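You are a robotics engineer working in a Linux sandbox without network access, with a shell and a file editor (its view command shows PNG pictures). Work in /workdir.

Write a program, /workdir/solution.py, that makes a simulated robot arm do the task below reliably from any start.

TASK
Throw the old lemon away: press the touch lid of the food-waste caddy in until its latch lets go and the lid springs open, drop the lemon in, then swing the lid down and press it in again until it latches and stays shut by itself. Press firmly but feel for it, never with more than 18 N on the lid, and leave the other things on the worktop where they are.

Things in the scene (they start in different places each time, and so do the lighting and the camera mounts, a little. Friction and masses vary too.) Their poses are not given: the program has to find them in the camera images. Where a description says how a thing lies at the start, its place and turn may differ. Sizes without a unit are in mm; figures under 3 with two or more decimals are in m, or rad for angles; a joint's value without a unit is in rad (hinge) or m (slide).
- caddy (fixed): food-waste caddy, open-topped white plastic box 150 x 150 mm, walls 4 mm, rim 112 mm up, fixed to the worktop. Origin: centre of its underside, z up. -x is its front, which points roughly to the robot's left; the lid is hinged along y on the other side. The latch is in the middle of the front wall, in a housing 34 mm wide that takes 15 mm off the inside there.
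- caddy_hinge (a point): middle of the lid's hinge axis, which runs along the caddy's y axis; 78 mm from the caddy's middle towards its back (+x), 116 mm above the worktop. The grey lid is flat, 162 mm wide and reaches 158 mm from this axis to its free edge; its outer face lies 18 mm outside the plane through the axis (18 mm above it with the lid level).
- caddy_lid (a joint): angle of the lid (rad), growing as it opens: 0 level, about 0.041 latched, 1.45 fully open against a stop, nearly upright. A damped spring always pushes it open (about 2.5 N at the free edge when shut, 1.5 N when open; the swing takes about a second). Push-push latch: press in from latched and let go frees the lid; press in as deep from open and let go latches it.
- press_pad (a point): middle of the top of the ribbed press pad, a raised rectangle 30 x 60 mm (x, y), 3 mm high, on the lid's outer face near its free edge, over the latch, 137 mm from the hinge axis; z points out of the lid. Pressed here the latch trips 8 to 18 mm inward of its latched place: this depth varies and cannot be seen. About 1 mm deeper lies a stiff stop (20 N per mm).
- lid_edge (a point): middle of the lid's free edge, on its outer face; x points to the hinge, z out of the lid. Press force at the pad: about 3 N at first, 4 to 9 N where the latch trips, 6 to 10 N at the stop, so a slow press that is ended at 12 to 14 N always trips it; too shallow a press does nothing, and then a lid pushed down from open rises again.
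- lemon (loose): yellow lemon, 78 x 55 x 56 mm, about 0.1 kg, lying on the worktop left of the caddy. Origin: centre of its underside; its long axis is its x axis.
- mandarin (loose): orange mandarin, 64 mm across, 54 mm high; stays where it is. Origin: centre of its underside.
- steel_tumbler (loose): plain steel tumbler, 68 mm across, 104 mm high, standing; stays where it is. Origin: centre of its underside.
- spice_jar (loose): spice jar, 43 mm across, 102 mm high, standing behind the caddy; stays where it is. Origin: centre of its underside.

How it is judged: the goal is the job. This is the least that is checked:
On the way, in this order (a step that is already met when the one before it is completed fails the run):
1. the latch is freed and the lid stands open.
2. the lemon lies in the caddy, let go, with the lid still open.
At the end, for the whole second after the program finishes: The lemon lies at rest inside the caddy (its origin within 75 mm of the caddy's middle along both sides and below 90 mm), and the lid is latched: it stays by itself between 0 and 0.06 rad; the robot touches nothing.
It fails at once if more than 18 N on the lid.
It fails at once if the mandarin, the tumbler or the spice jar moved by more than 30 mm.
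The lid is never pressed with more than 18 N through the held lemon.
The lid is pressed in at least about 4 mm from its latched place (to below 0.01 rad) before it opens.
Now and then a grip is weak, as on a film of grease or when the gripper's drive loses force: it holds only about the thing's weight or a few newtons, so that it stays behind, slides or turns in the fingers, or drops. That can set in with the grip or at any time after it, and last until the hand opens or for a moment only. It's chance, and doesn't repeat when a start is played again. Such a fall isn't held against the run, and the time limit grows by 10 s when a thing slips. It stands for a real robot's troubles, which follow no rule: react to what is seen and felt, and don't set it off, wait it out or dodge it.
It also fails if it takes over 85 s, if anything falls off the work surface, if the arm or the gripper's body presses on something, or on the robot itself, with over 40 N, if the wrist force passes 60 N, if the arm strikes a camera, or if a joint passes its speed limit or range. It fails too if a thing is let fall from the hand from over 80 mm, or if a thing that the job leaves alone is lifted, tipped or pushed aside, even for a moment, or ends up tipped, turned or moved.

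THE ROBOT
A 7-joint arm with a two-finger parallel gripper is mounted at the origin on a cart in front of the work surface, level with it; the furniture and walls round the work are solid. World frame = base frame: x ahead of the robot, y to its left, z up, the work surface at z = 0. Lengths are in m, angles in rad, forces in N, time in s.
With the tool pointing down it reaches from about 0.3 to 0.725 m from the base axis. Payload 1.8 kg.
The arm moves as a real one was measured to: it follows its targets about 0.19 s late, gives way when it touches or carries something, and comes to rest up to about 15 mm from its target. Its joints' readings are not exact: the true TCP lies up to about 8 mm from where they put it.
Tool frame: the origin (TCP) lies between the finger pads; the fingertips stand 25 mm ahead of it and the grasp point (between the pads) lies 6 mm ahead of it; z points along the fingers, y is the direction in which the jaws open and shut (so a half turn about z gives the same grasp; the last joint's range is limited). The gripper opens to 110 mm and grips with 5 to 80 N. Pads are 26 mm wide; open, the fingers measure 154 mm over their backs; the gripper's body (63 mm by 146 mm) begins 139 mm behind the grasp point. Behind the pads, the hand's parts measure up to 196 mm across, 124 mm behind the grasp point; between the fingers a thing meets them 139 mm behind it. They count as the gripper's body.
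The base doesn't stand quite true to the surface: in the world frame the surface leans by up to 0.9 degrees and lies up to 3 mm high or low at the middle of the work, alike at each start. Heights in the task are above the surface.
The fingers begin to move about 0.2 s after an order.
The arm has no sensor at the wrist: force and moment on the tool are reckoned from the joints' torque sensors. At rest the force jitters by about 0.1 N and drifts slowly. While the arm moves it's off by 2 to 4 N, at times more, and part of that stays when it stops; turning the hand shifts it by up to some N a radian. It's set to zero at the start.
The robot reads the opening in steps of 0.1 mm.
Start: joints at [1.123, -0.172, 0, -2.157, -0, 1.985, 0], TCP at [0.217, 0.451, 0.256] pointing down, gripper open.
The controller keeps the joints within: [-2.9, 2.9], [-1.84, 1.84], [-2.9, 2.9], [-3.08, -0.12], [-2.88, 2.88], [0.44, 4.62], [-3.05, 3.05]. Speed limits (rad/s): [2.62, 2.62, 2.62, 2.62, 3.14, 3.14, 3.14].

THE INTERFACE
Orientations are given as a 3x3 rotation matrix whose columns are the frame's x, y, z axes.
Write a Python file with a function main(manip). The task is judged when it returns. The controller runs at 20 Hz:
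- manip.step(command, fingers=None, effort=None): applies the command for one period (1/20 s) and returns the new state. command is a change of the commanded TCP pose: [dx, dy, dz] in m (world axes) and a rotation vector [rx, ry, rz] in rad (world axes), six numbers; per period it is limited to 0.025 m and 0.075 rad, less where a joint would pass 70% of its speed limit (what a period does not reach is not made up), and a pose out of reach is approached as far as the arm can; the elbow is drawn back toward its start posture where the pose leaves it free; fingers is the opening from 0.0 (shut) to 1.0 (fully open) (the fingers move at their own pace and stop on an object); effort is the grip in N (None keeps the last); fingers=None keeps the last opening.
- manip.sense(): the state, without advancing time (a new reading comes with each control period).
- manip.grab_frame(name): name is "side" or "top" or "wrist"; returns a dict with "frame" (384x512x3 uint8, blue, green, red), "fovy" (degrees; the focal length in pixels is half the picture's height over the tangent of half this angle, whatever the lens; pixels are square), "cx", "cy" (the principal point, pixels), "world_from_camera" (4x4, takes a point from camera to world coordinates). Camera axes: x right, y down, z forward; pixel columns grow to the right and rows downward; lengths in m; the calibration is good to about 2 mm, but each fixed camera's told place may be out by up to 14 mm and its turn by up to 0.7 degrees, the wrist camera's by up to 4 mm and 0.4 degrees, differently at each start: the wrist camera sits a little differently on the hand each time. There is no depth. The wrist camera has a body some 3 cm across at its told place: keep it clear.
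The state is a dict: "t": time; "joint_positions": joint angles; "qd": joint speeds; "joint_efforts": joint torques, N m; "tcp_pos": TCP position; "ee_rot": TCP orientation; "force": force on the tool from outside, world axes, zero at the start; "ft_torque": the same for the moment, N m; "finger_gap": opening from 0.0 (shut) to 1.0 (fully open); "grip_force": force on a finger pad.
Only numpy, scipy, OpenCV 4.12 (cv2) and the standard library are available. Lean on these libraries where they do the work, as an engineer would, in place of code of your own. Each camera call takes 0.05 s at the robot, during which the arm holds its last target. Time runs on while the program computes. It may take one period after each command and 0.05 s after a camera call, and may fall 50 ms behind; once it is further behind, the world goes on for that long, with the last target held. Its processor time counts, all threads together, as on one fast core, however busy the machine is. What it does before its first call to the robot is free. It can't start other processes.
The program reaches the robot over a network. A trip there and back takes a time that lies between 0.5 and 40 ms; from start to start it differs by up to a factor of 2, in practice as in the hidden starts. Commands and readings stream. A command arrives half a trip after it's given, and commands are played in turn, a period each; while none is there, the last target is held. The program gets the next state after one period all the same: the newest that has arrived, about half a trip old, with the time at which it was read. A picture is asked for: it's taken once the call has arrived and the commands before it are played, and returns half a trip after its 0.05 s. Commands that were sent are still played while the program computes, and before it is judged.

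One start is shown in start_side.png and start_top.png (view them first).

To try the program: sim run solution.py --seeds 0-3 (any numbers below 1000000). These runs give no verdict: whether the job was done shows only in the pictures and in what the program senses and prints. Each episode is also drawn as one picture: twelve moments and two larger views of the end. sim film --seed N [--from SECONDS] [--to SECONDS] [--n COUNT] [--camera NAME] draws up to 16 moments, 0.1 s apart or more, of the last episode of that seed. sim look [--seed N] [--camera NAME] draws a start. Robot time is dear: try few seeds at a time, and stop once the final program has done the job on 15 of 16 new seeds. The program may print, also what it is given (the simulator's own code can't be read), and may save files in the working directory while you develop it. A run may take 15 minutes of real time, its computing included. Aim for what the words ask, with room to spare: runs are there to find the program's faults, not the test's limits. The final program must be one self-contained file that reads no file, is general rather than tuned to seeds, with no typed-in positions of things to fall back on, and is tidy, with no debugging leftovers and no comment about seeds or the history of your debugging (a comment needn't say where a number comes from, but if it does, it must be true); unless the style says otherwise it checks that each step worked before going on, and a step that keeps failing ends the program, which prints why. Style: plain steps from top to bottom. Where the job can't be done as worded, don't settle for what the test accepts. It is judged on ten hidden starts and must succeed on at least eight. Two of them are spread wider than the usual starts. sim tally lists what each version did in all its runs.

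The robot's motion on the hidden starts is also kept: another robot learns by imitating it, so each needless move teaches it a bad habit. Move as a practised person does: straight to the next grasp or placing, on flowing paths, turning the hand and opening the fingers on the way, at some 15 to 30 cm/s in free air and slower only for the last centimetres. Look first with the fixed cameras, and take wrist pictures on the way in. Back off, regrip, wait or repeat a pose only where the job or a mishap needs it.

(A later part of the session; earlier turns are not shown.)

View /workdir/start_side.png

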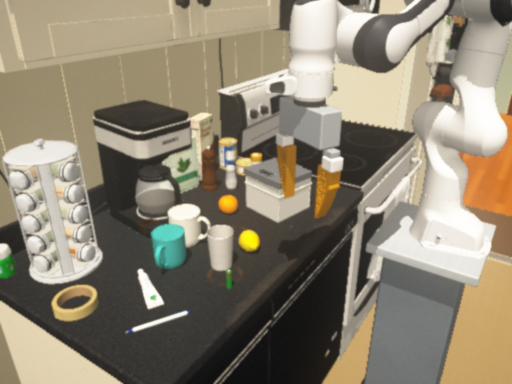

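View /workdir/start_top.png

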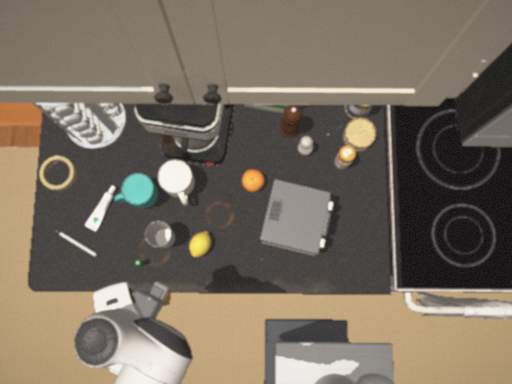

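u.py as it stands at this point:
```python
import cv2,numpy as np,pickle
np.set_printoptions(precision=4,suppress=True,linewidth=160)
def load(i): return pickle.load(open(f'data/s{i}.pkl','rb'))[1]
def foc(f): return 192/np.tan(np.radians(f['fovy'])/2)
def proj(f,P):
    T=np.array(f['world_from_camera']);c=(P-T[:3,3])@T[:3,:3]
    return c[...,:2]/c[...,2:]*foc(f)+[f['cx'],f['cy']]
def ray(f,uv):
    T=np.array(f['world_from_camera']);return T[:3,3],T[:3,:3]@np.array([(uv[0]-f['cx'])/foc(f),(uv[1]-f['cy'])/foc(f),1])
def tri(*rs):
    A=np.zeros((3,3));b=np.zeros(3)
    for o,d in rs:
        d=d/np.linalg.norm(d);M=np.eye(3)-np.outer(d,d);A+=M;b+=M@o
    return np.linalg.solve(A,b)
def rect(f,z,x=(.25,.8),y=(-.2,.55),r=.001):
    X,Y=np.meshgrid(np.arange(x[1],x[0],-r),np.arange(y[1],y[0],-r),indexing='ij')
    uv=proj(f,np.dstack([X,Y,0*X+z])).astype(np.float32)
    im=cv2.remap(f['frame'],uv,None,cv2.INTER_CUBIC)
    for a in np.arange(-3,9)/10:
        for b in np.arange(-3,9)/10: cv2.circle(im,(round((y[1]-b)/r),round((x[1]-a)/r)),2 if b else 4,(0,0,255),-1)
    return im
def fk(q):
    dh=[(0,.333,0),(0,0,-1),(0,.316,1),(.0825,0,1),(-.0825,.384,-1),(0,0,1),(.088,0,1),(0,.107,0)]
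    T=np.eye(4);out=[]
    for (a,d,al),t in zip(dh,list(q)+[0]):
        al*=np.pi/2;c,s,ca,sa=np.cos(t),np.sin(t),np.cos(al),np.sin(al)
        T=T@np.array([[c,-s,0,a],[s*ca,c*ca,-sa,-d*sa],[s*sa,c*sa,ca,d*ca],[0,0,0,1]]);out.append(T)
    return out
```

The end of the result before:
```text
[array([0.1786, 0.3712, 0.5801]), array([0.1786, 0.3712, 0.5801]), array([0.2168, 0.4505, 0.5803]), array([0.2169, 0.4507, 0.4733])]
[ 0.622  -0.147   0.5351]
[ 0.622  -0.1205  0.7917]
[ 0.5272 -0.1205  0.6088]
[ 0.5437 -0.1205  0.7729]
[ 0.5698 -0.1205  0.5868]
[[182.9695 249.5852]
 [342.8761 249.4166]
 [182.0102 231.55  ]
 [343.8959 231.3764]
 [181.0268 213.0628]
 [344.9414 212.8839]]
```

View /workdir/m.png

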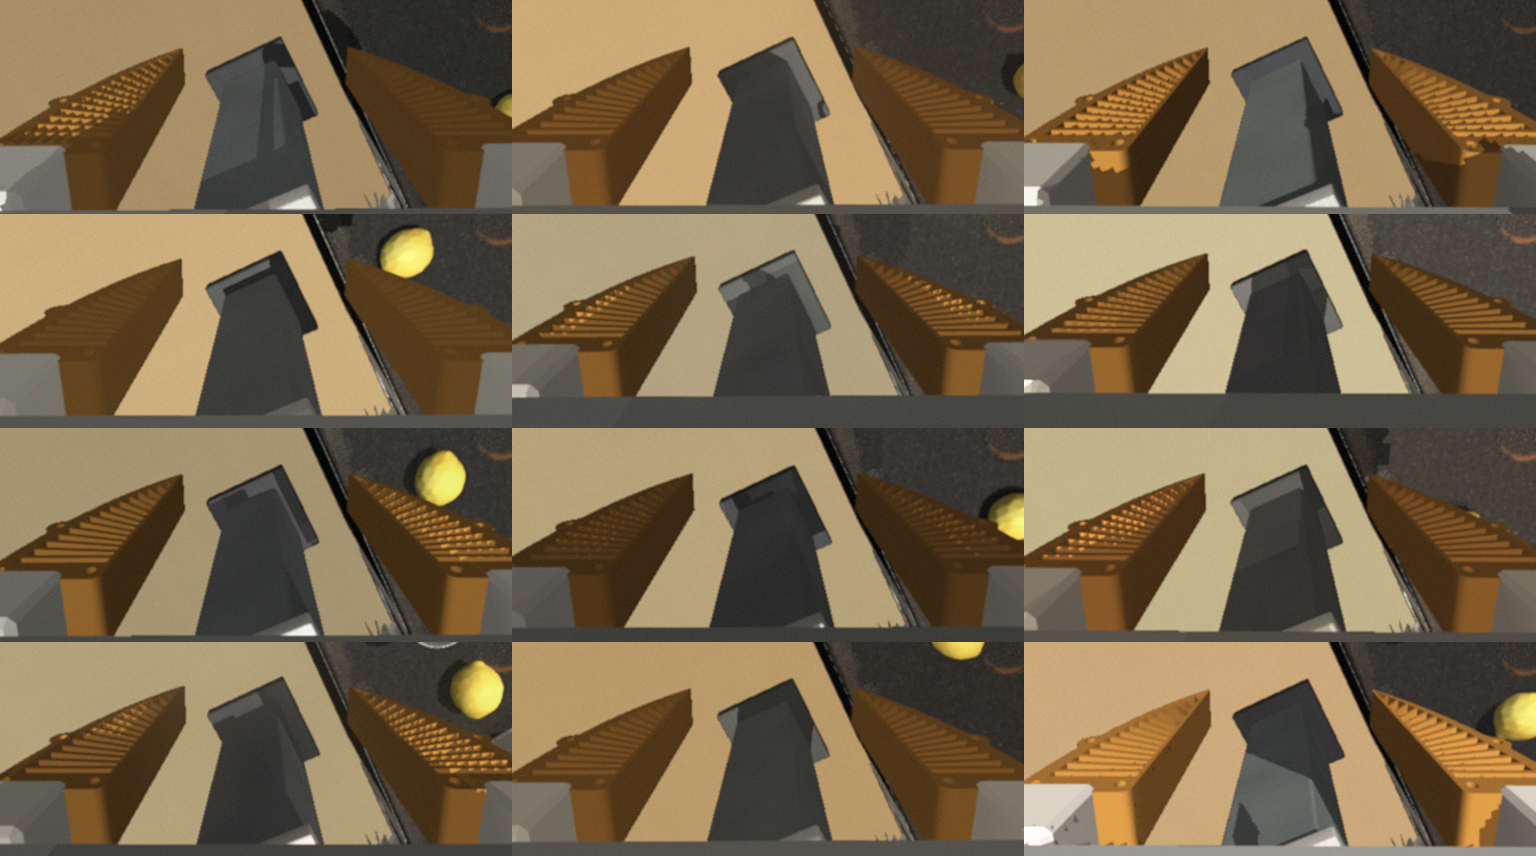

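```bash
cd /workdir; cat > probe2.py <<'E'
import numpy as np, cv2, pickle
from collections import deque
from scipy.spatial.transform import Rotation as Rot
def foc(f): return 192/np.tan(np.radians(f['fovy'])/2)
def proj(f,P):
    T=np.array(f['world_from_camera']);c=(P-T[:3,3])@T[:3,:3]
    return c[...,:2]/c[...,2:]*foc(f)+[f['cx'],f['cy']]
def coarse(f):
    X,Y=np.meshgrid(np.arange(.3,.72,.002),np.arange(-.25,.4,.002))
    im=cv2.remap(f['frame'],proj(f,np.dstack([X,Y,0*X+.137])).astype(np.float32),None,cv2.INTER_LINEAR)
    h=cv2.cvtColor(im,cv2.COLOR_BGR2HSV)
    m=((h[...,2]>1.35*np.percentile(h[...,2],45))&(h[...,1]<70)).astype(np.uint8)
    m=cv2.morphologyEx(m,cv2.MORPH_CLOSE,np.ones((3,3)))
    from scipy import ndimage
    m=ndimage.binary_fill_holes(m).astype(np.uint8)
    m=cv2.morphologyEx(m,cv2.MORPH_OPEN,cv2.getStructuringElement(cv2.MORPH_ELLIPSE,(31,31)))
    c=max(cv2.findContours(m,0,1)[0],key=cv2.contourArea)
    (u,v),sz,a=cv2.minAreaRect(c)
    return np.array([.3+u*.002,-.25+v*.002]),np.radians((a+45)%90-45-90),np.array(sz)*2
def main(manip):
    s=manip.sense();top=manip.grab_frame('top');c,yaw,_=coarse(top)
    bk=np.array([np.cos(yaw),np.sin(yaw),0]);pad=np.r_[c,.1426+.025]-.058*bk
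    def Rm(y): return Rot.from_euler('xz',[np.pi,y])
    raw=np.r_[s['tcp_pos'],np.arctan2(s['ee_rot'][1,0],s['ee_rot'][0,0])]
    S=dict(s=s,raw=raw,p=raw[:3].copy(),R=Rot.from_matrix(s['ee_rot']));q=deque([raw]*7,7);log=[];fr=[]
    def st(r,fing=0):
        q.append(r);S['raw']=r;m=np.mean(q,0);R=Rm(m[3])
        S['s']=manip.step(np.r_[m[:3]-S['p'],(R*S['R'].inv()).as_rotvec()],fing,20)
        S['p']=m[:3];S['R']=R;log.append((m,S['s']))
    def mv(p,y,v,pics=False):
        a=S['raw'];b=np.r_[p,y];n=int(np.ceil(np.linalg.norm(b[:3]-a[:3])/v/.05))
        for i in range(n):
            st(a+(b-a)*(i+1)/n)
            if pics and n-i in(1,8): pic()
    def pic(n='wrist'): fr.append((n,S['s'],manip.grab_frame(n)))
    def hold(n):
        for i in range(n): st(S['raw'])
    y=yaw+np.pi;U=np.array([0,0,1.])
    mv(pad+.05*U,y,.25,True);hold(20);pic()
    mv(pad+.015*U,y,.06);hold(10)
    f0=S['s']['force'][2]
    for i in range(120):
        st(S['raw']-[0,0,.0006,0])
        if S['s']['force'][2]-f0>11.5: break
    r=np.r_[S['p'],y];q.extend([r]*7);S['raw']=r;hold(10);pic('side');pic()
    mv(pad+.02*U,y,.1);mv(pad+.05*U-.08*bk,y,.2);hold(25);pic();pic('side');pic('top')
    mv(pad+.05*U-.2*bk-[.05,0,0],y,.2);hold(20);pic();pic('side');pic('top')
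    pickle.dump((log,fr,c,yaw),open(f'/workdir/data/p_{int(top["frame"].sum())%100000}.pkl','wb'))
E
python3 -c "
from u import *
import probe2
for i in range(20):
    c,y,s=probe2.coarse(load(i)['top']);print(i,c,np.degrees(y).round(1),s.round())
"; sim run probe2.py --seeds 0-1; ls data/p_*
```

```text
0 [ 0.5119 -0.0398] -110.9 [175. 182.]
1 [0.4999 0.0213] -72.3 [164. 173.]
2 [ 0.5149 -0.0133] -108.4 [166. 181.]
3 [0.5212 0.0391] -86.8 [174. 167.]
4 [ 0.4874 -0.0058] -108.4 [161. 172.]
5 [ 0.4878 -0.0274] -99.2 [160. 165.]
6 [0.4809 0.0101] -95.4 [164. 167.]
7 [ 0.4588 -0.0302] -101.3 [167. 166.]
8 [0.4463 0.0425] -78.7 [167. 168.]
9 [0.4366 0.1171] -79.2 [167. 164.]
10 [ 0.4506 -0.0235] -104.7 [167. 173.]
11 [ 0.494  -0.0157] -109.7 [164. 183.]
12 [0.4529 0.0215] -104.0 [162. 166.]
13 [ 0.5136 -0.032 ] -100.0 [168. 177.]
14 [0.455  0.0604] -75.3 [166. 169.]
15 [ 0.444 -0.022] -108.4 [162. 166.]
16 [0.5134 0.0372] -96.1 [164. 175.]
17 [0.4325 0.0392] -95.5 [162. 165.]
18 [ 0.4449 -0.0109] -107.8 [164. 173.]
19 [0.5039 0.0717] -108.4 [161. 173.]
seed 0: ran (15.63 s)
  peaks (forces smoothed over 0.04 s; joint_speed as a share of its limit): {'wrist_N': 12.38, 'joint_speed': 0.18}
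seed 1: ran (15.03 s)
  peaks (forces smoothed over 0.04 s; joint_speed as a share of its limit): {'wrist_N': 10.44, 'joint_speed': 0.3}
seed 0 drawn, picture: /workdir/pics/film_24_0.png
seed 1 drawn, picture: /workdir/pics/film_24_1.png
2 run
data/p_30990.pkl
data/p_58220.pkl
```

```bash
cd /workdir; python3 -c "import matplotlib" ; python3 -c "
from u import *
from scipy.spatial.transform import Rotation as Rot
log,fr,c,y=pickle.load(open('data/p_30990.pkl','rb'))
for m,s in log[::2]: print('%.2f'%s['t'],(m[:3]*1000).round(1),((s['tcp_pos']-m[:3])*1000).round(1),'z %.1f'%(s['tcp_pos'][2]*1000),s['force'].round(1),np.degrees((Rot.from_matrix(s['ee_rot'])*Rot.from_euler('xz',[np.pi,m[3]]).inv()).as_rotvec()).round(1))
t=[f[2]['frame'] for f in fr];t.append(t[-1])
cv2.imwrite('m.png',np.vstack([np.hstack(t[i:i+3]) for i in range(0,12,3)]))
"
```

View /workdir/m.png

```text
0.12 [218.1 449.7 256.9] [-1.   1.4  0.1] z 257.0 [ 0.2 -0.1 -0. ] [ 0.1 -0.  -0. ]
0.22 [223.2 442.6 256.2] [-6.1  8.5  0.8] z 257.0 [-0.2 -0.  -0. ] [ 0.1 -0.  -0.1]
0.32 [232.4 429.8 255.1] [-14.3  20.7   1.9] z 257.0 [-1.5 -0.7  0.2] [ 0.1 -0.  -0.4]
0.42 [245.7 411.4 253.4] [-23.3  36.7   3.2] z 256.6 [-2.   0.6  0.1] [ 0.1  0.1 -0.7]
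0.52 [260.1 391.5 251.6] [-28.7  48.6   3.2] z 254.8 [-2.2  2.  -1. ] [-0.   0.3 -0.9]
0.62 [274.4 371.7 249.8] [-29.2  53.3   2.5] z 252.3 [-1.3  1.6 -0.5] [-0.3  0.5 -1.1]
0.72 [288.8 351.8 248. ] [-26.8  53.    2.2] z 250.2 [-0.8  2.4 -2. ] [-0.5  0.7 -1.3]
0.82 [303.1 332.  246.3] [-24.7  50.6   2.6] z 248.8 [-0.8  1.7  0.3] [-0.6  0.9 -1.5]
0.92 [317.4 312.1 244.5] [-24.1  48.3   3.4] z 247.8 [-0.4  0.6 -1. ] [-0.7  1.  -1.6]
1.02 [331.8 292.3 242.7] [-24.8  46.7   4.1] z 246.8 [-0.8  1.  -0.7] [-0.7  1.  -1.6]
1.12 [346.1 272.4 240.9] [-26.   45.6   4.7] z 245.5 [-1.5  1.5 -1.5] [-0.7  1.1 -1.6]
1.22 [360.5 252.6 239.1] [-26.8  45.1   4.9] z 244.0 [ 0.2  1.2 -0.9] [-0.7  1.1 -1.6]
1.32 [374.8 232.7 237.3] [-27.3  44.8   4.9] z 242.2 [-2.   2.1 -1.1] [-0.6  1.1 -1.6]
1.42 [389.2 212.9 235.5] [-27.7  44.5   4.8] z 240.3 [-1.6  2.2 -1.1] [-0.5  1.1 -1.5]
1.52 [403.5 193.  233.7] [-28.1  44.2   4.8] z 238.5 [-1.3  1.5  0.1] [-0.4  1.1 -1.5]
1.62 [417.9 173.2 231.9] [-29.1  43.9   5.4] z 237.3 [-0.3  0.8 -0.5] [-0.2  1.  -1.5]
1.72 [432.2 153.3 230.1] [-30.8  43.5   6.5] z 236.6 [-0.8  1.7 -1. ] [ 0.   0.9 -1.5]
1.82 [446.5 133.5 228.3] [-33.1  43.3   6.8] z 235.2 [-0.4  0.9 -0.4] [ 0.4  0.7 -1.5]
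1.92 [460.9 113.6 226.6] [-36.   43.2   6.1] z 232.6 [-0.7  1.4 -0.7] [ 0.6  0.6 -1.4]
2.11 [475.2  93.8 224.8] [-27.5  26.4   3.8] z 228.6 [-0.6 -0.1 -1.6] [ 0.7  0.4 -1.3]
2.21 [489.6  73.9 223. ] [-33.6  34.1   4.3] z 227.3 [-3.5  2.6 -0.4] [ 0.5  0.4 -1.3]
2.31 [503.9  54.1 221.2] [-38.   41.1   5.2] z 226.4 [-1.6  2.7 -0. ] [ 0.2  0.2 -1. ]
2.49 [517.2  35.6 219.5] [-27.5  24.5   5. ] z 224.5 [-1.1 -0.2 -2.2] [-0.3 -0.1 -0.7]
2.59 [526.5  22.9 218.4] [-26.1  19.9   4.6] z 222.9 [-0.8  0.8 -0.8] [-0.5 -0.  -0.8]
2.69 [531.6  15.8 217.7] [-23.1  15.5   3.8] z 221.5 [-2.4  0.6 -0.9] [-0.6  0.1 -0.7]
2.79 [532.6  14.4 217.6] [-16.4   7.4   2.8] z 220.4 [-1.7  1.4 -0.3] [-0.6  0.1 -0.6]
2.89 [532.6  14.4 217.6] [-10.   -0.6   1.7] z 219.3 [-1.   0.3 -0.4] [-0.7  0.2 -0.5]
2.99 [532.6  14.4 217.6] [-6.3 -4.9  0.6] z 218.2 [-1.   1.2 -0.7] [-0.8  0.2 -0.5]
3.09 [532.6  14.4 217.6] [-4.8 -5.4 -0.1] z 217.5 [-0.3  1.4 -1. ] [-0.9  0.3 -0.5]
3.19 [532.6  14.4 217.6] [-4.4 -4.1 -0.3] z 217.3 [-0.4  0.  -1.1] [-0.9  0.3 -0.4]
3.29 [532.6  14.4 217.6] [-4.3 -2.8 -0.1] z 217.5 [-0.9  0.2 -0.3] [-0.9  0.3 -0.3]
3.39 [532.6  14.4 217.6] [-4.3 -2.5  0.1] z 217.7 [-1.  -0.1 -0.3] [-0.9  0.2 -0.3]
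3.58 [532.6  14.4 217.2] [-4.2 -2.9  0.8] z 218.0 [-1.8  0.5 -0.6] [-0.9  0.2 -0.3]
3.67 [532.6  14.4 215.1] [-4.2 -3.2  2.9] z 218.0 [-1.6  0.6 -0.9] [-0.9  0.2 -0.3]
3.77 [532.6  14.4 211.4] [-4.3 -3.2  6.5] z 217.9 [-1.6  0.3 -0.8] [-0.9  0.2 -0.3]
3.88 [532.6  14.4 205.9] [-4.4 -3.2 11.1] z 217.0 [-1.7 -0.1 -0.3] [-0.9  0.3 -0.3]
3.98 [532.6  14.4 200.1] [-3.8 -3.2 14.9] z 215.0 [-2.   0.4  0.3] [-1.   0.4 -0.3]
4.08 [532.6  14.4 194.3] [-2.3 -3.2 17.2] z 211.5 [-2.1  1.4  0.7] [-1.   0.3 -0.3]
4.17 [532.6  14.4 188.8] [-1.  -3.3 17.3] z 206.2 [-1.3  1.3  0.5] [-1.   0.3 -0.3]
4.28 [532.6  14.4 185.1] [-0.4 -3.3 14.6] z 199.7 [-0.4  0.5  0.1] [-1.1  0.4 -0.3]
4.38 [532.6  14.4 183. ] [-0.3 -3.4 10.4] z 193.5 [-1.8  0.2 -0.9] [-1.1  0.5 -0.3]
4.47 [532.6  14.4 182.6] [-0.5 -3.6  6. ] z 188.6 [-0.8  0.5 -0.1] [-1.2  0.6 -0.3]
4.58 [532.6  14.4 182.6] [-0.7 -3.7  3.1] z 185.7 [-1.1  0.2  0. ] [-1.2  0.6 -0.3]
4.67 [532.6  14.4 182.5] [-0.7 -3.7  2.3] z 184.8 [-1.8  0.4  0.2] [-1.2  0.7 -0.3]
4.78 [532.6  14.4 182.1] [-0.6 -3.7  2.8] z 184.8 [-1.9 -0.   0.5] [-1.2  0.7 -0.3]
4.88 [532.6  14.4 181.3] [-0.5 -3.7  3.6] z 184.9 [-1.9  0.1  0.3] [-1.2  0.6 -0.3]
4.97 [532.6  14.4 180.2] [-0.4 -3.7  4.7] z 184.9 [-2.   0.1 -0.1] [-1.2  0.6 -0.3]
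5.08 [532.6  14.4 179. ] [-0.3 -3.7  5.8] z 184.8 [-1.8 -0.1  0.3] [-1.1  0.6 -0.3]
5.17 [532.6  14.4 177.8] [-0.3 -3.6  6.4] z 184.2 [-2.5 -0.3  0.7] [-1.1  0.6 -0.3]
5.28 [532.6  14.4 176.6] [-0.4 -3.6  6.6] z 183.2 [-2.2 -0.4  0.8] [-1.1  0.6 -0.3]
5.38 [532.6  14.4 175.4] [-0.5 -3.6  6.5] z 181.9 [-1.9  0.5  0.6] [-1.1  0.6 -0.3]
5.47 [532.6  14.4 174.2] [-0.5 -3.6  6.4] z 180.6 [-1.8 -0.   0.6] [-1.1  0.6 -0.3]
5.58 [532.6  14.4 173. ] [-0.5 -3.6  6.3] z 179.3 [-1.3 -0.  -0.1] [-1.1  0.6 -0.3]
5.67 [532.6  14.4 171.8] [-0.5 -3.6  6.2] z 178.0 [-1.2 -0.2  0.4] [-1.1  0.6 -0.3]
5.78 [532.6  14.4 170.6] [-0.4 -3.6  6.2] z 176.8 [-1.4  0.   0.5] [-1.1  0.6 -0.3]
5.88 [532.6  14.4 169.4] [-0.4 -3.6  6.2] z 175.6 [-0.9  0.4  0.1] [-1.1  0.6 -0.3]
5.97 [532.6  14.4 168.2] [-0.4 -3.6  6.2] z 174.4 [-1.  -0.   0.4] [-1.1  0.6 -0.3]
6.08 [532.6  14.4 167. ] [-0.4 -3.6  6.2] z 173.2 [-1.1  0.8 -0.1] [-1.1  0.6 -0.3]
6.17 [532.6  14.4 165.8] [-0.4 -3.6  6.2] z 172.0 [-0.8  1.  -0.2] [-1.1  0.6 -0.3]
6.28 [532.6  14.4 164.6] [-0.4 -3.6  6.2] z 170.8 [-0.6  0.7 -0.5] [-1.1  0.6 -0.3]
6.38 [532.6  14.4 163.4] [-0.4 -3.6  6.2] z 169.6 [-0.1  1.  -0.4] [-1.1  0.6 -0.3]
6.47 [532.6  14.4 162.2] [-0.3 -3.6  6.2] z 168.4 [-0.9  1.2  0.5] [-1.1  0.6 -0.3]
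6.58 [532.6  14.4 161. ] [-0.3 -3.6  6.3] z 167.3 [-1.3  0.8  1.3] [-1.1  0.6 -0.3]
6.67 [532.6  14.4 159.8] [-0.2 -3.5  7.2] z 167.0 [-1.7  0.9  2. ] [-1.1  0.6 -0.3]
6.78 [532.6  14.4 158.6] [-0.2 -3.5  8.2] z 166.8 [-1.8  0.9  2. ] [-1.1  0.5 -0.3]
6.88 [532.6  14.4 157.4] [-0.2 -3.4  9. ] z 166.4 [-2.2  1.3  1.9] [-1.1  0.5 -0.3]
6.97 [532.6  14.4 156.2] [-0.2 -3.3  9.5] z 165.7 [-2.3  1.4  2.5] [-1.1  0.5 -0.3]
7.08 [532.6  14.4 155. ] [-0.2 -3.2  9.7] z 164.7 [-2.3  1.1  2.3] [-1.   0.4 -0.3]
7.17 [532.6  14.4 153.8] [-0.1 -3.  10. ] z 163.8 [-2.4  1.6  2.8] [-1.   0.4 -0.3]
7.28 [532.6  14.4 152.6] [-0.1 -2.9 10.2] z 162.8 [-1.5  1.5  2.5] [-1.   0.4 -0.3]
7.38 [532.6  14.4 151.4] [-0.  -2.7 10.5] z 161.9 [-1.5  0.9  2.8] [-1.   0.4 -0.3]
7.47 [532.6  14.4 150.2] [-0.  -2.6 10.9] z 161.1 [-1.2  0.4  2.5] [-1.   0.4 -0.3]
7.58 [532.6  14.4 149. ] [ 0.  -2.5 11.3] z 160.3 [-1.1  1.2  3.2] [-1.   0.4 -0.3]
7.67 [532.6  14.4 147.8] [ 0.  -2.4 11.7] z 159.5 [-1.   1.5  3.4] [-1.   0.4 -0.3]
7.78 [532.6  14.4 146.6] [ 0.1 -2.3 12.2] z 158.8 [-0.7  1.9  3.3] [-1.   0.3 -0.3]
7.88 [532.6  14.4 145.4] [ 0.1 -2.2 12.6] z 158.0 [-0.7  1.7  3.8] [-1.   0.3 -0.3]
7.97 [532.6  14.4 144.2] [ 0.1 -2.1 13. ] z 157.2 [-1.1  1.2  4.1] [-1.   0.3 -0.3]
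8.07 [532.6  14.4 143. ] [ 0.2 -2.  13.4] z 156.4 [-0.7  1.9  4.7] [-1.   0.3 -0.3]
8.18 [532.6  14.4 141.8] [ 0.2 -1.9 13.8] z 155.6 [-1.   1.7  5.2] [-0.9  0.3 -0.3]
8.28 [532.6  14.4 140.6] [ 0.2 -1.8 14.3] z 154.9 [-1.6  1.4  5.8] [-0.9  0.3 -0.3]
8.38 [532.6  14.4 139.4] [ 0.3 -1.7 14.8] z 154.2 [-2.   0.9  5.9] [-0.9  0.3 -0.3]
8.47 [532.6  14.4 138.2] [ 0.3 -1.7 15.2] z 153.4 [-2.   0.9  6.7] [-0.9  0.2 -0.3]
8.57 [532.6  14.4 137. ] [ 0.3 -1.6 15.6] z 152.6 [-2.3  1.1  7. ] [-0.9  0.2 -0.2]
8.68 [532.6  14.4 135.8] [ 0.3 -1.6 16.5] z 152.3 [-2.9  0.9  7.8] [-0.9  0.2 -0.2]
8.78 [532.6  14.4 134.6] [ 0.3 -1.6 17.6] z 152.2 [-2.4  1.   8.3] [-0.9  0.2 -0.2]
8.88 [532.6  14.4 133.4] [ 0.3 -1.5 18.6] z 152.0 [-3.1  1.   9. ] [-0.9  0.2 -0.2]
8.97 [532.6  14.4 132.2] [ 0.3 -1.5 19.6] z 151.8 [-3.3  0.6  9.9] [-0.9  0.2 -0.2]
9.07 [532.6  14.4 131. ] [ 0.4 -1.5 20.7] z 151.7 [-4.   0.6 10.8] [-0.9  0.2 -0.2]
9.18 [532.6  14.4 129.8] [ 0.4 -1.5 21.8] z 151.6 [-4.2  0.7 11.6] [-0.9  0.1 -0.2]
9.28 [532.6  14.4 129.2] [ 0.4 -1.5 22.2] z 151.4 [-4.5  0.9 12.7] [-0.9  0.1 -0.2]
9.38 [532.6  14.4 129.2] [ 0.4 -1.5 22.1] z 151.3 [-4.2  0.9 13. ] [-0.9  0.1 -0.2]
9.47 [532.6  14.4 129.2] [ 0.4 -1.5 22. ] z 151.2 [-4.3  0.8 12.8] [-0.9  0.1 -0.2]
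9.57 [532.6  14.4 129.2] [ 0.4 -1.5 22. ] z 151.2 [-4.5  0.7 12.8] [-0.9  0.1 -0.2]
9.68 [532.6  14.4 129.2] [ 0.4 -1.5 22. ] z 151.2 [-4.7  0.4 12.8] [-0.9  0.1 -0.2]
9.95 [532.6  14.4 129.9] [ 0.4 -1.5 21.3] z 151.2 [-4.4  0.6 13.1] [-0.9  0.1 -0.2]
10.05 [532.6  14.4 133.4] [ 0.4 -1.5 17.9] z 151.2 [-4.6  0.4 12.8] [-0.9  0.1 -0.2]
10.15 [532.6  14.4 139.6] [ 0.4 -1.5 11.6] z 151.2 [-4.4  0.5 12.9] [-0.9  0.1 -0.2]
10.25 [532.6  14.4 148.7] [ 0.4 -1.5  2.8] z 151.4 [-4.7  0.4 11.7] [-0.9  0.1 -0.2]
10.35 [532.6  14.4 158.4] [ 0.7 -1.5 -6.3] z 152.1 [-4.7  0.1  7.5] [-0.9  0.  -0.3]
10.45 [532.6  14.4 168.1] [  1.1  -1.6 -14.8] z 153.4 [-4.1  1.1  4. ] [-0.9 -0.1 -0.3]
10.55 [533.1  15.5 177.6] [  1.4  -3.1 -20.7] z 156.9 [-4.1  0.8  2. ] [-0.8 -0.3 -0.3]
10.65 [535.3  21.5 186.3] [ -0.3  -9.6 -23. ] z 163.3 [-1.8 -0.5  0.2] [-0.8 -0.4 -0.4]
10.75 [539.4  32.2 194. ] [ -1.8 -19.6 -22.7] z 171.3 [-2.5 -0.2 -1.3] [-0.8 -0.6 -0.3]
10.85 [545.3  47.6 200.9] [ -4.7 -31.1 -21.2] z 179.7 [-2.3 -0.5 -0.2] [-0.8 -0.8  0.1]
10.95 [551.7  64.2 207.6] [ -7.5 -39.6 -19.1] z 188.5 [-1.  -1.1 -2.4] [-0.7 -0.9  0.5]
11.05 [556.6  77.2 212.8] [ -8.8 -39.7 -15.2] z 197.7 [-1.4 -1.3 -1.2] [-0.7 -1.1  0.8]
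11.15 [559.8  85.5 216.2] [ -8.  -31.5  -9.6] z 206.6 [-2.2 -0.5 -1.4] [-0.6 -1.3  0.9]
11.25 [561.2  89.1 217.6] [ -5.1 -19.2  -4.1] z 213.5 [-2.6  0.1 -0.5] [-0.6 -1.5  1.1]
11.35 [561.2  89.1 217.6] [-1.4 -7.9 -0.2] z 217.4 [-2.9  1.6 -0.9] [-0.5 -1.6  1.1]
11.45 [561.2  89.1 217.6] [ 1.3 -2.9  0.9] z 218.5 [-1.8  0.6 -0.9] [-0.5 -1.5  1.1]
11.55 [561.2  89.1 217.6] [ 2.8 -2.4  0.1] z 217.7 [-1.6  0.6 -0.7] [-0.5 -1.5  1.1]
11.65 [561.2  89.1 217.6] [ 3.3 -2.5 -1.1] z 216.5 [-2.   0.7 -0. ] [-0.5 -1.4  1.1]
11.75 [561.2  89.1 217.6] [ 3.3 -2.5 -1.7] z 215.9 [-1.4  0.2 -0.1] [-0.5 -1.3  1.1]
11.85 [561.2  89.1 217.6] [ 3.3 -2.6 -1.8] z 215.8 [-1.5  0.3 -0.1] [-0.5 -1.3  1.1]
11.95 [561.2  89.1 217.6] [ 3.4 -2.7 -1.6] z 216.0 [-0.9  0.5 -0.5] [-0.5 -1.3  1.1]
12.05 [561.2  89.1 217.6] [ 3.5 -2.8 -1.5] z 216.1 [-1.3  0.4 -0.6] [-0.5 -1.3  1. ]
12.15 [561.2  89.1 217.6] [ 3.5 -3.  -1.5] z 216.1 [-0.9  0.5 -0.5] [-0.5 -1.3  1. ]
12.51 [561.1  90.4 217.6] [ 3.7 -4.7 -1.5] z 216.1 [-1.2  1.1 -0.5] [-0.5 -1.3  1. ]
12.61 [560.7  97.1 217.6] [  4.1 -11.4  -1.5] z 216.1 [-1.3  0.8 -0.5] [-0.5 -1.3  1. ]
12.71 [559.9 109.1 217.6] [  4.8 -22.8  -1.4] z 216.2 [-0.9  0.3 -0.4] [-0.5 -1.3  1. ]
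12.81 [558.8 126.4 217.6] [  5.7 -36.3  -1.2] z 216.4 [-0.   0.1 -0.8] [-0.5 -1.3  0.9]
12.91 [557.6 145.1 217.6] [  6.2 -45.3  -0.9] z 216.7 [-1.3 -2.5 -0.3] [-0.5 -1.4  0.8]
13.01 [556.4 163.8 217.6] [  6.2 -47.7  -0.7] z 216.9 [-0.  -1.3  0.1] [-0.4 -1.4  0.9]
13.11 [555.3 181.2 217.6] [  5.5 -44.6  -0.5] z 217.1 [-1.5 -0.4 -0.6] [-0.2 -1.4  0.9]
13.21 [554.5 193.2 217.6] [  4.2 -35.3  -0.4] z 217.2 [-1.1 -1.1 -1. ] [-0.1 -1.4  1. ]
13.31 [554.1 199.8 217.6] [  2.8 -22.9  -0.4] z 217.2 [-2.4 -0.2 -0.6] [ 0.  -1.4  1.1]
13.41 [554.  201.2 217.6] [  1.7 -10.1  -0.6] z 217.0 [-3.1  1.5 -0.1] [ 0.2 -1.3  1.1]
13.51 [554.  201.2 217.6] [ 1.5 -2.1 -0.9] z 216.7 [-2.5  1.3  0.1] [ 0.2 -1.3  1.1]
13.61 [554.  201.2 217.6] [ 2.1  0.1 -1.2] z 216.4 [-1.7  0.3 -0.1] [ 0.2 -1.3  1. ]
13.71 [554.  201.2 217.6] [ 2.7 -0.2 -1.4] z 216.2 [-1.6 -0.6 -0.5] [ 0.2 -1.2  1. ]
13.81 [554.  201.2 217.6] [ 3.1 -0.9 -1.4] z 216.2 [-1.6  0.1 -0.4] [ 0.2 -1.2  0.9]
13.91 [554.  201.2 217.6] [ 3.4 -1.6 -1.2] z 216.4 [-1.8  0.8  0.1] [ 0.2 -1.2  0.8]
14.01 [554.  201.2 217.6] [ 3.6 -2.  -1.2] z 216.4 [-2.2  1.2 -0.1] [ 0.2 -1.2  0.8]
Traceback (most recent call last):
  File "<string>", line 1, in <module>
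    import matplotlib
ModuleNotFoundError: No module named 'matplotlib'
```

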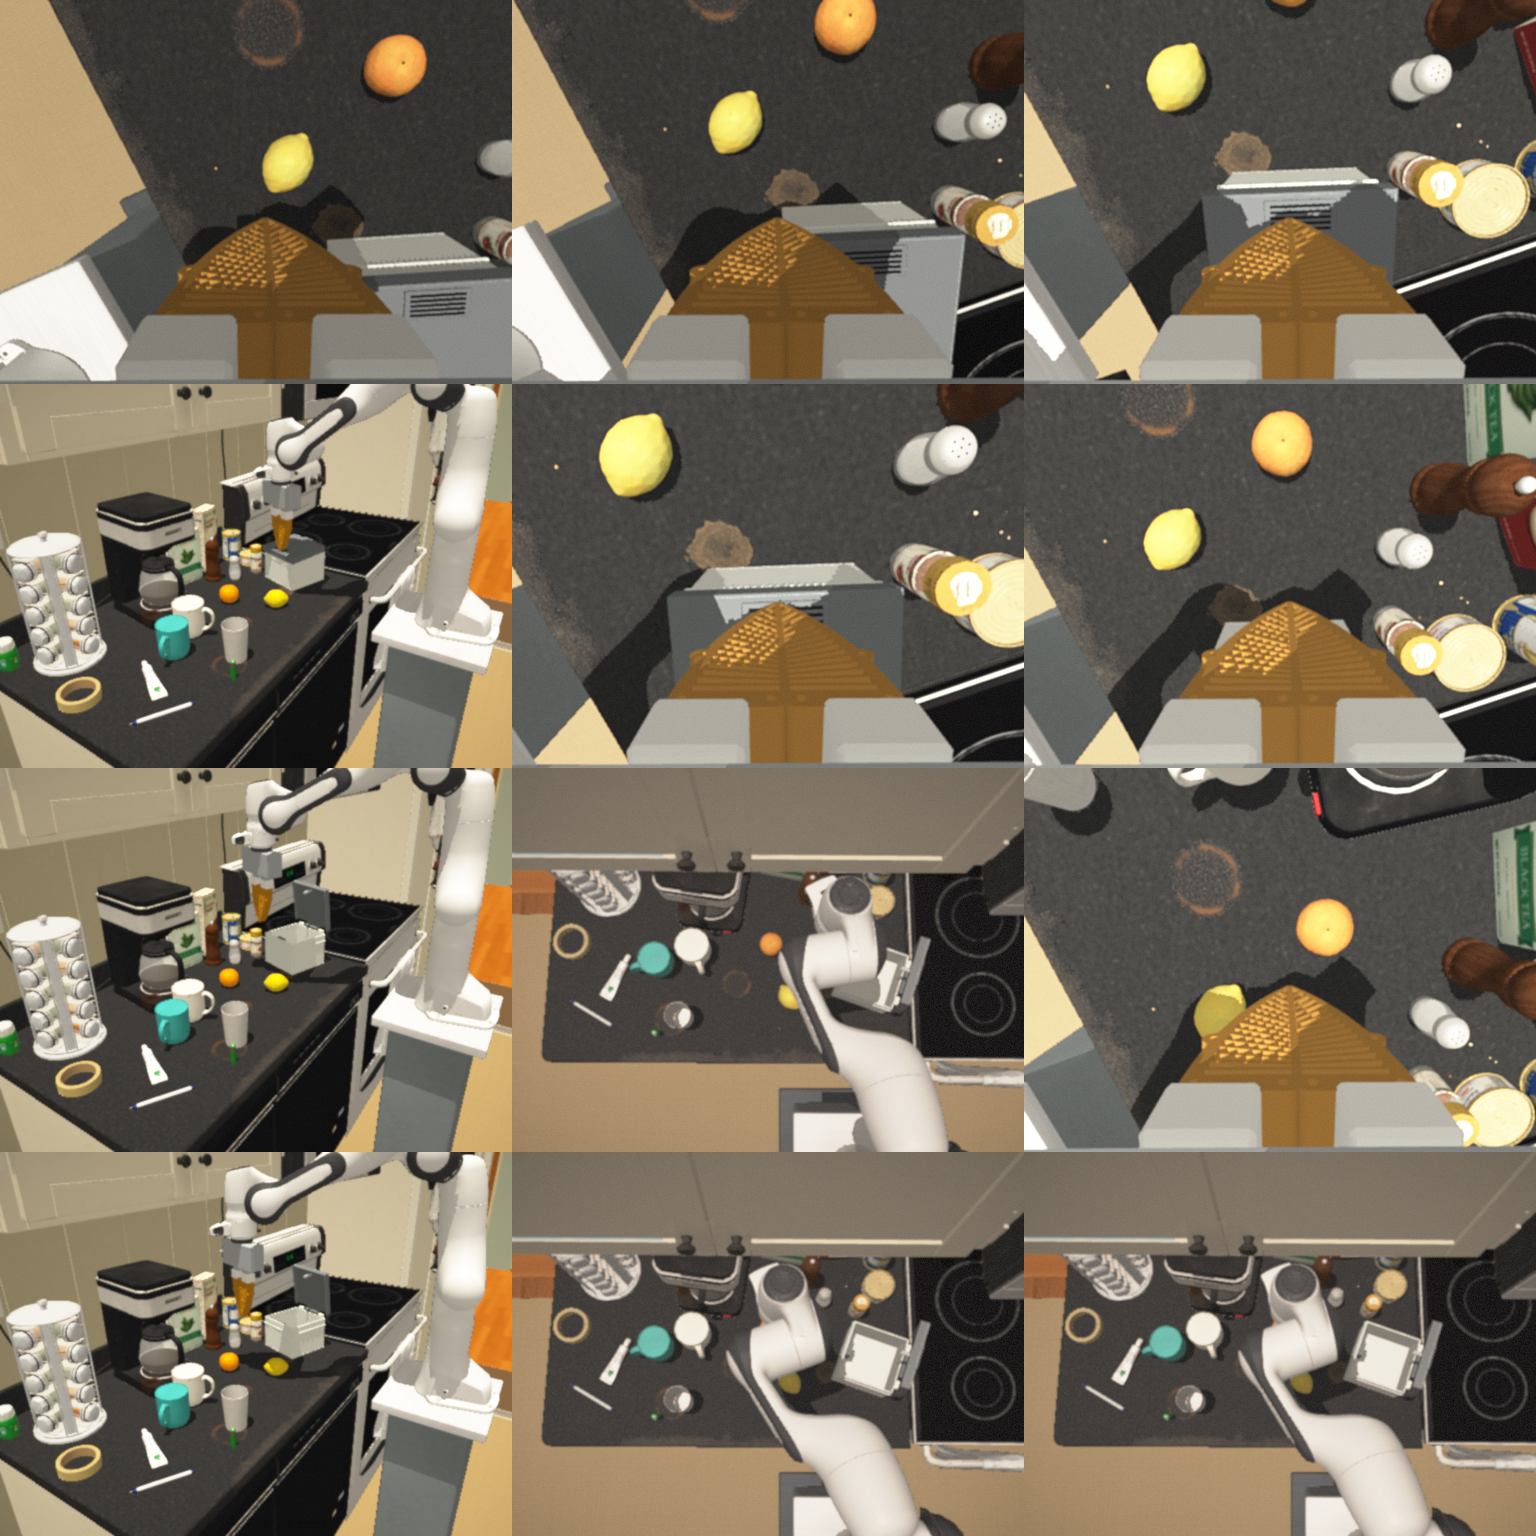

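```bash
cd /workdir; python3 -c "
from u import *
log,fr,c,y=pickle.load(open('data/p_58220.pkl','rb'))
print([(round(s['t'],2),round(s['finger_gap'],2),round(s['grip_force'],1)) for m,s in log[:40:2]])
for m,s in log[40:200:3]: print('%.2f'%s['t'],(m[2]*1000).round(1),'z %.1f'%(s['tcp_pos'][2]*1000),s['force'].round(1),s['ft_torque'].round(2))
t=[]
for k in (30990,58220):
  log,fr,c,y=pickle.load(open(f'data/p_{k}.pkl','rb'))
  for n,s,f in fr:
    h=cv2.cvtColor(f['frame'],cv2.COLOR_BGR2HSV);m=cv2.inRange(h,(24,100,80),(36,255,255))
    cc=max(cv2.findContours(m,0,1)[0],key=cv2.contourArea);M=cv2.moments(cc);o,d=ray(f,(M['m10']/M['m00'],M['m01']/M['m00']))
    print(n,'%.2f'%s['t'],o+d*(.028-o[2])/d[2],M['m00']**.5*(.028-o[2])/d[2]/foc(f),M['m10']/M['m00'],M['m01']/M['m00'])
  row=[]
  for n,s,f in fr[:3]:
    X,Y=np.meshgrid(np.arange(-.12,.02,.00025),np.arange(-.11,.11,.0005),indexing='ij')
    P=np.dstack([c[0]+X*np.cos(y)-Y*np.sin(y),c[1]+X*np.sin(y)+Y*np.cos(y),0*X+.1426])
    row.append(cv2.remap(f['frame'],proj(f,P).astype(np.float32),None,cv2.INTER_CUBIC))
  t.append(np.hstack(row))
cv2.imwrite('m.png',np.vstack(t))
cv2.imwrite('m2.png',np.hstack([cv2.resize(fr[-2][2]['frame'][:200,200:400],None,fx=4,fy=4,interpolation=cv2.INTER_CUBIC),cv2.resize(fr[-1][2]['frame'][:200,312:],None,fx=4,fy=4,interpolation=cv2.INTER_CUBIC)]))
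"
```

View /workdir/m.png

View /workdir/m2.png

```text
[(0.11, 1.0, 0.0), (0.21, 1.0, 0.0), (0.31, 0.96, 0.0), (0.41, 0.65, 0.0), (0.51, 0.28, 0.0), (0.61, 0.04, 0.0), (0.71, 0.0, 0.0), (0.81, 0.0, 0.0), (0.91, 0.0, 0.0), (1.01, 0.0, 0.0), (1.11, 0.0, 0.0), (1.21, 0.0, 0.0), (1.31, 0.0, 0.0), (1.41, 0.0, 0.0), (1.51, 0.0, 0.0), (1.68, 0.0, 0.0), (1.78, 0.0, 0.0), (1.88, 0.0, 0.0), (1.98, 0.0, 0.0), (2.15, 0.0, 0.0)]
2.25 218.1 z 221.4 [ 3.2  5.7 -0. ] [ 0.04 -0.11 -0.21]
2.40 217.6 z 219.9 [ 2.8  5.3 -0.2] [-0.02 -0.13 -0.21]
2.55 217.6 z 218.5 [ 2.1  4.7 -0.2] [-0.01 -0.12 -0.14]
2.70 217.6 z 217.6 [ 1.6  5.4 -0.3] [ 0.06 -0.08 -0.13]
2.85 217.6 z 217.6 [ 1.9  5.1 -0.4] [ 0.08 -0.07 -0.15]
3.00 217.6 z 217.8 [ 1.1  4.7 -0.4] [ 0.05 -0.06 -0.12]
3.22 216.4 z 218.0 [ 1.7  5.1 -0.2] [ 0.08 -0.07 -0.13]
3.37 211.4 z 217.7 [1.2 5.3 0. ] [ 0.1  -0.04 -0.11]
3.52 203.0 z 215.9 [2.  5.8 0.2] [ 0.14 -0.06 -0.2 ]
3.67 194.3 z 210.8 [2.3 5.  0.9] [ 0.16 -0.1  -0.2 ]
3.82 186.8 z 201.8 [ 2.6  6.1 -0.6] [ 0.1  -0.09 -0.18]
3.97 183.0 z 192.5 [2.7 4.7 1.1] [ 0.23 -0.09 -0.21]
4.12 182.6 z 186.5 [ 2.8  5.2 -0.3] [ 0.12 -0.1  -0.25]
4.27 182.5 z 184.8 [ 2.4  4.8 -0. ] [ 0.13 -0.1  -0.21]
4.42 181.7 z 185.1 [ 2.1  4.8 -0.3] [ 0.08 -0.09 -0.17]
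4.57 180.2 z 185.3 [ 2.   4.8 -0.7] [ 0.04 -0.08 -0.17]
4.72 178.4 z 184.7 [ 1.7  4.9 -0.4] [ 0.08 -0.07 -0.15]
4.87 176.6 z 182.9 [2.7 4.4 0.9] [ 0.18 -0.1  -0.21]
5.02 174.8 z 180.9 [2.7 4.  1.2] [ 0.19 -0.1  -0.24]
5.17 173.0 z 178.9 [2.7 5.  1.9] [ 0.3  -0.1  -0.24]
5.32 171.2 z 177.1 [2.9 5.4 2.3] [ 0.31 -0.1  -0.23]
5.47 169.4 z 175.3 [2.3 4.5 2.3] [ 0.3  -0.09 -0.2 ]
5.62 167.6 z 173.5 [1.8 4.6 1.9] [ 0.26 -0.08 -0.15]
5.77 165.8 z 171.7 [1.8 4.2 2.1] [ 0.28 -0.08 -0.17]
5.92 164.0 z 169.9 [1.6 4.3 1.8] [ 0.26 -0.07 -0.13]
6.07 162.2 z 168.1 [2.  4.5 1.6] [ 0.24 -0.08 -0.17]
6.22 160.4 z 166.2 [1.1 4.6 1.3] [ 0.23 -0.05 -0.09]
6.37 158.6 z 164.9 [0.2 4.5 2. ] [ 0.16  0.09 -0.07]
6.52 156.8 z 164.6 [0.3 4.5 2.8] [ 0.16  0.12 -0.09]
6.67 155.0 z 163.8 [1.  5.1 3.6] [ 0.22  0.12 -0.15]
6.82 153.2 z 162.3 [1.5 5.3 3.3] [ 0.23  0.14 -0.2 ]
6.97 151.4 z 160.7 [2.5 5.3 3.9] [ 0.25  0.14 -0.27]
7.12 149.6 z 159.3 [1.8 4.6 4. ] [ 0.24  0.19 -0.26]
7.27 147.8 z 158.0 [1.6 4.2 4.2] [ 0.23  0.23 -0.22]
7.42 146.0 z 156.7 [0.8 4.  4.7] [ 0.26  0.28 -0.18]
7.57 144.2 z 155.4 [0.3 4.6 5.3] [ 0.28  0.33 -0.16]
7.72 142.4 z 154.1 [1.3 4.5 5.9] [ 0.29  0.34 -0.23]
7.87 140.6 z 152.8 [1.6 4.4 6.1] [ 0.3   0.36 -0.26]
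8.02 138.8 z 151.4 [2.  3.8 7.3] [ 0.29  0.42 -0.33]
8.17 137.0 z 151.1 [1.4 4.1 8.4] [ 0.29  0.57 -0.3 ]
8.32 135.2 z 150.7 [0.7 3.8 9.3] [ 0.26  0.67 -0.29]
8.47 133.4 z 150.4 [ 0.2  3.8 10.5] [ 0.23  0.79 -0.26]
8.62 131.6 z 150.1 [-0.4  4.  11.4] [ 0.21  0.91 -0.25]
8.77 131.6 z 149.8 [-0.4  3.9 12.3] [ 0.2   0.99 -0.25]
8.92 131.6 z 149.8 [-0.8  4.2 12.2] [ 0.2   1.   -0.24]
9.07 131.6 z 149.8 [-0.8  4.3 12.2] [ 0.21  0.99 -0.24]
9.36 133.6 z 149.8 [-0.7  4.1 12.2] [ 0.21  0.99 -0.25]
9.51 141.6 z 149.8 [-0.7  4.1 12.2] [ 0.22  0.99 -0.25]
9.66 154.9 z 150.4 [-1.1  3.9  9.9] [ 0.2   1.11 -0.28]
9.81 168.9 z 152.6 [-1.5  4.   4.5] [ 0.12  0.88 -0.13]
9.96 182.4 z 159.9 [ 0.6  2.8 -0.5] [-0.28  0.38 -0.18]
10.11 194.1 z 172.0 [ 2.5  3.1 -0.1] [-0.06 -0.1  -0.2 ]
10.26 204.3 z 184.2 [ 3.3  2.6 -0.5] [-0.11 -0.09 -0.24]
10.41 212.8 z 195.0 [3.4 2.4 0.1] [-0.04 -0.09 -0.27]
wrist 1.92 [0.4665 0.1656 0.028 ] 0.05320635176628967 287.82273133479566 161.37338532780893
wrist 2.36 [0.4646 0.1645 0.028 ] 0.05411702113918343 223.57922904462282 120.83785347508497
wrist 3.44 [0.4628 0.1634 0.028 ] 0.05697257020357705 152.44718165288285 76.09677986978708
side 9.72 [0.4401 0.2071 0.028 ] 0.05275955331281505 275.71525423728815 213.90225988700564
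wrist 9.72 [0.4625 0.1646 0.028 ] 0.05806531023084236 124.22522935779817 69.4722859327217
wrist 12.20 [0.4635 0.1623 0.028 ] 0.056069020562771604 148.57224861441014 154.64067036157297
side 12.20 [0.4398 0.2067 0.028 ] 0.05320901956354754 275.85833333333335 213.88
top 12.20 [0.469 0.177 0.028] 0.0302094538009817 275.222683264177 227.93637621023512
wrist 14.06 [0.467 0.168 0.028] 0.04721079830557967 195.29268803687407 239.0656819610308
side 14.06 [0.4389 0.2097 0.028 ] 0.051257361761342664 275.5897435897436 214.3530113297555
top 14.06 [0.479  0.1565 0.028 ] 0.014835406689525998 282.6551724137931 224.29310344827587
wrist 1.56 [0.4969 0.2006 0.028 ] 0.04590683959181363 355.7129153819801 196.343725019984
wrist 1.98 [0.4946 0.2015 0.028 ] 0.047476958128527535 327.28483063328423 150.22513500245458
wrist 3.05 [0.5964 0.2591 0.028 ] 0.046140457955273335 423.9161697346815 52.33290121856365
side 9.12 [0.6114 0.7797 0.028 ] 0.06712862339535866 79.13178294573643 303.1895348837209
wrist 9.12 [0.5967 0.2616 0.028 ] 0.048026815499263534 456.18917351886984 33.78895213999578
wrist 11.56 [0.4958 0.1982 0.028 ] 0.047735510187480075 297.6825743114262 153.3926006726661
side 11.56 [0.6115 0.7795 0.028 ] 0.06745209447336367 79.17549923195084 303.13018433179724
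top 11.56 [0.4831 0.2221 0.028 ] 0.024287525502114483 256.4288747346072 206.73036093418258
wrist 13.52 [0.5009 0.22   0.028 ] 0.019666008484185454 338.89305816135084 254.978736710444
side 13.52 [0.4816 0.2085 0.028 ] 0.04801294499766073 260.4148936170213 211.29432624113474
top 13.52 [0.4805 0.2249 0.028 ] 0.037225092845426334 255.42728093947605 207.71273712737127
```

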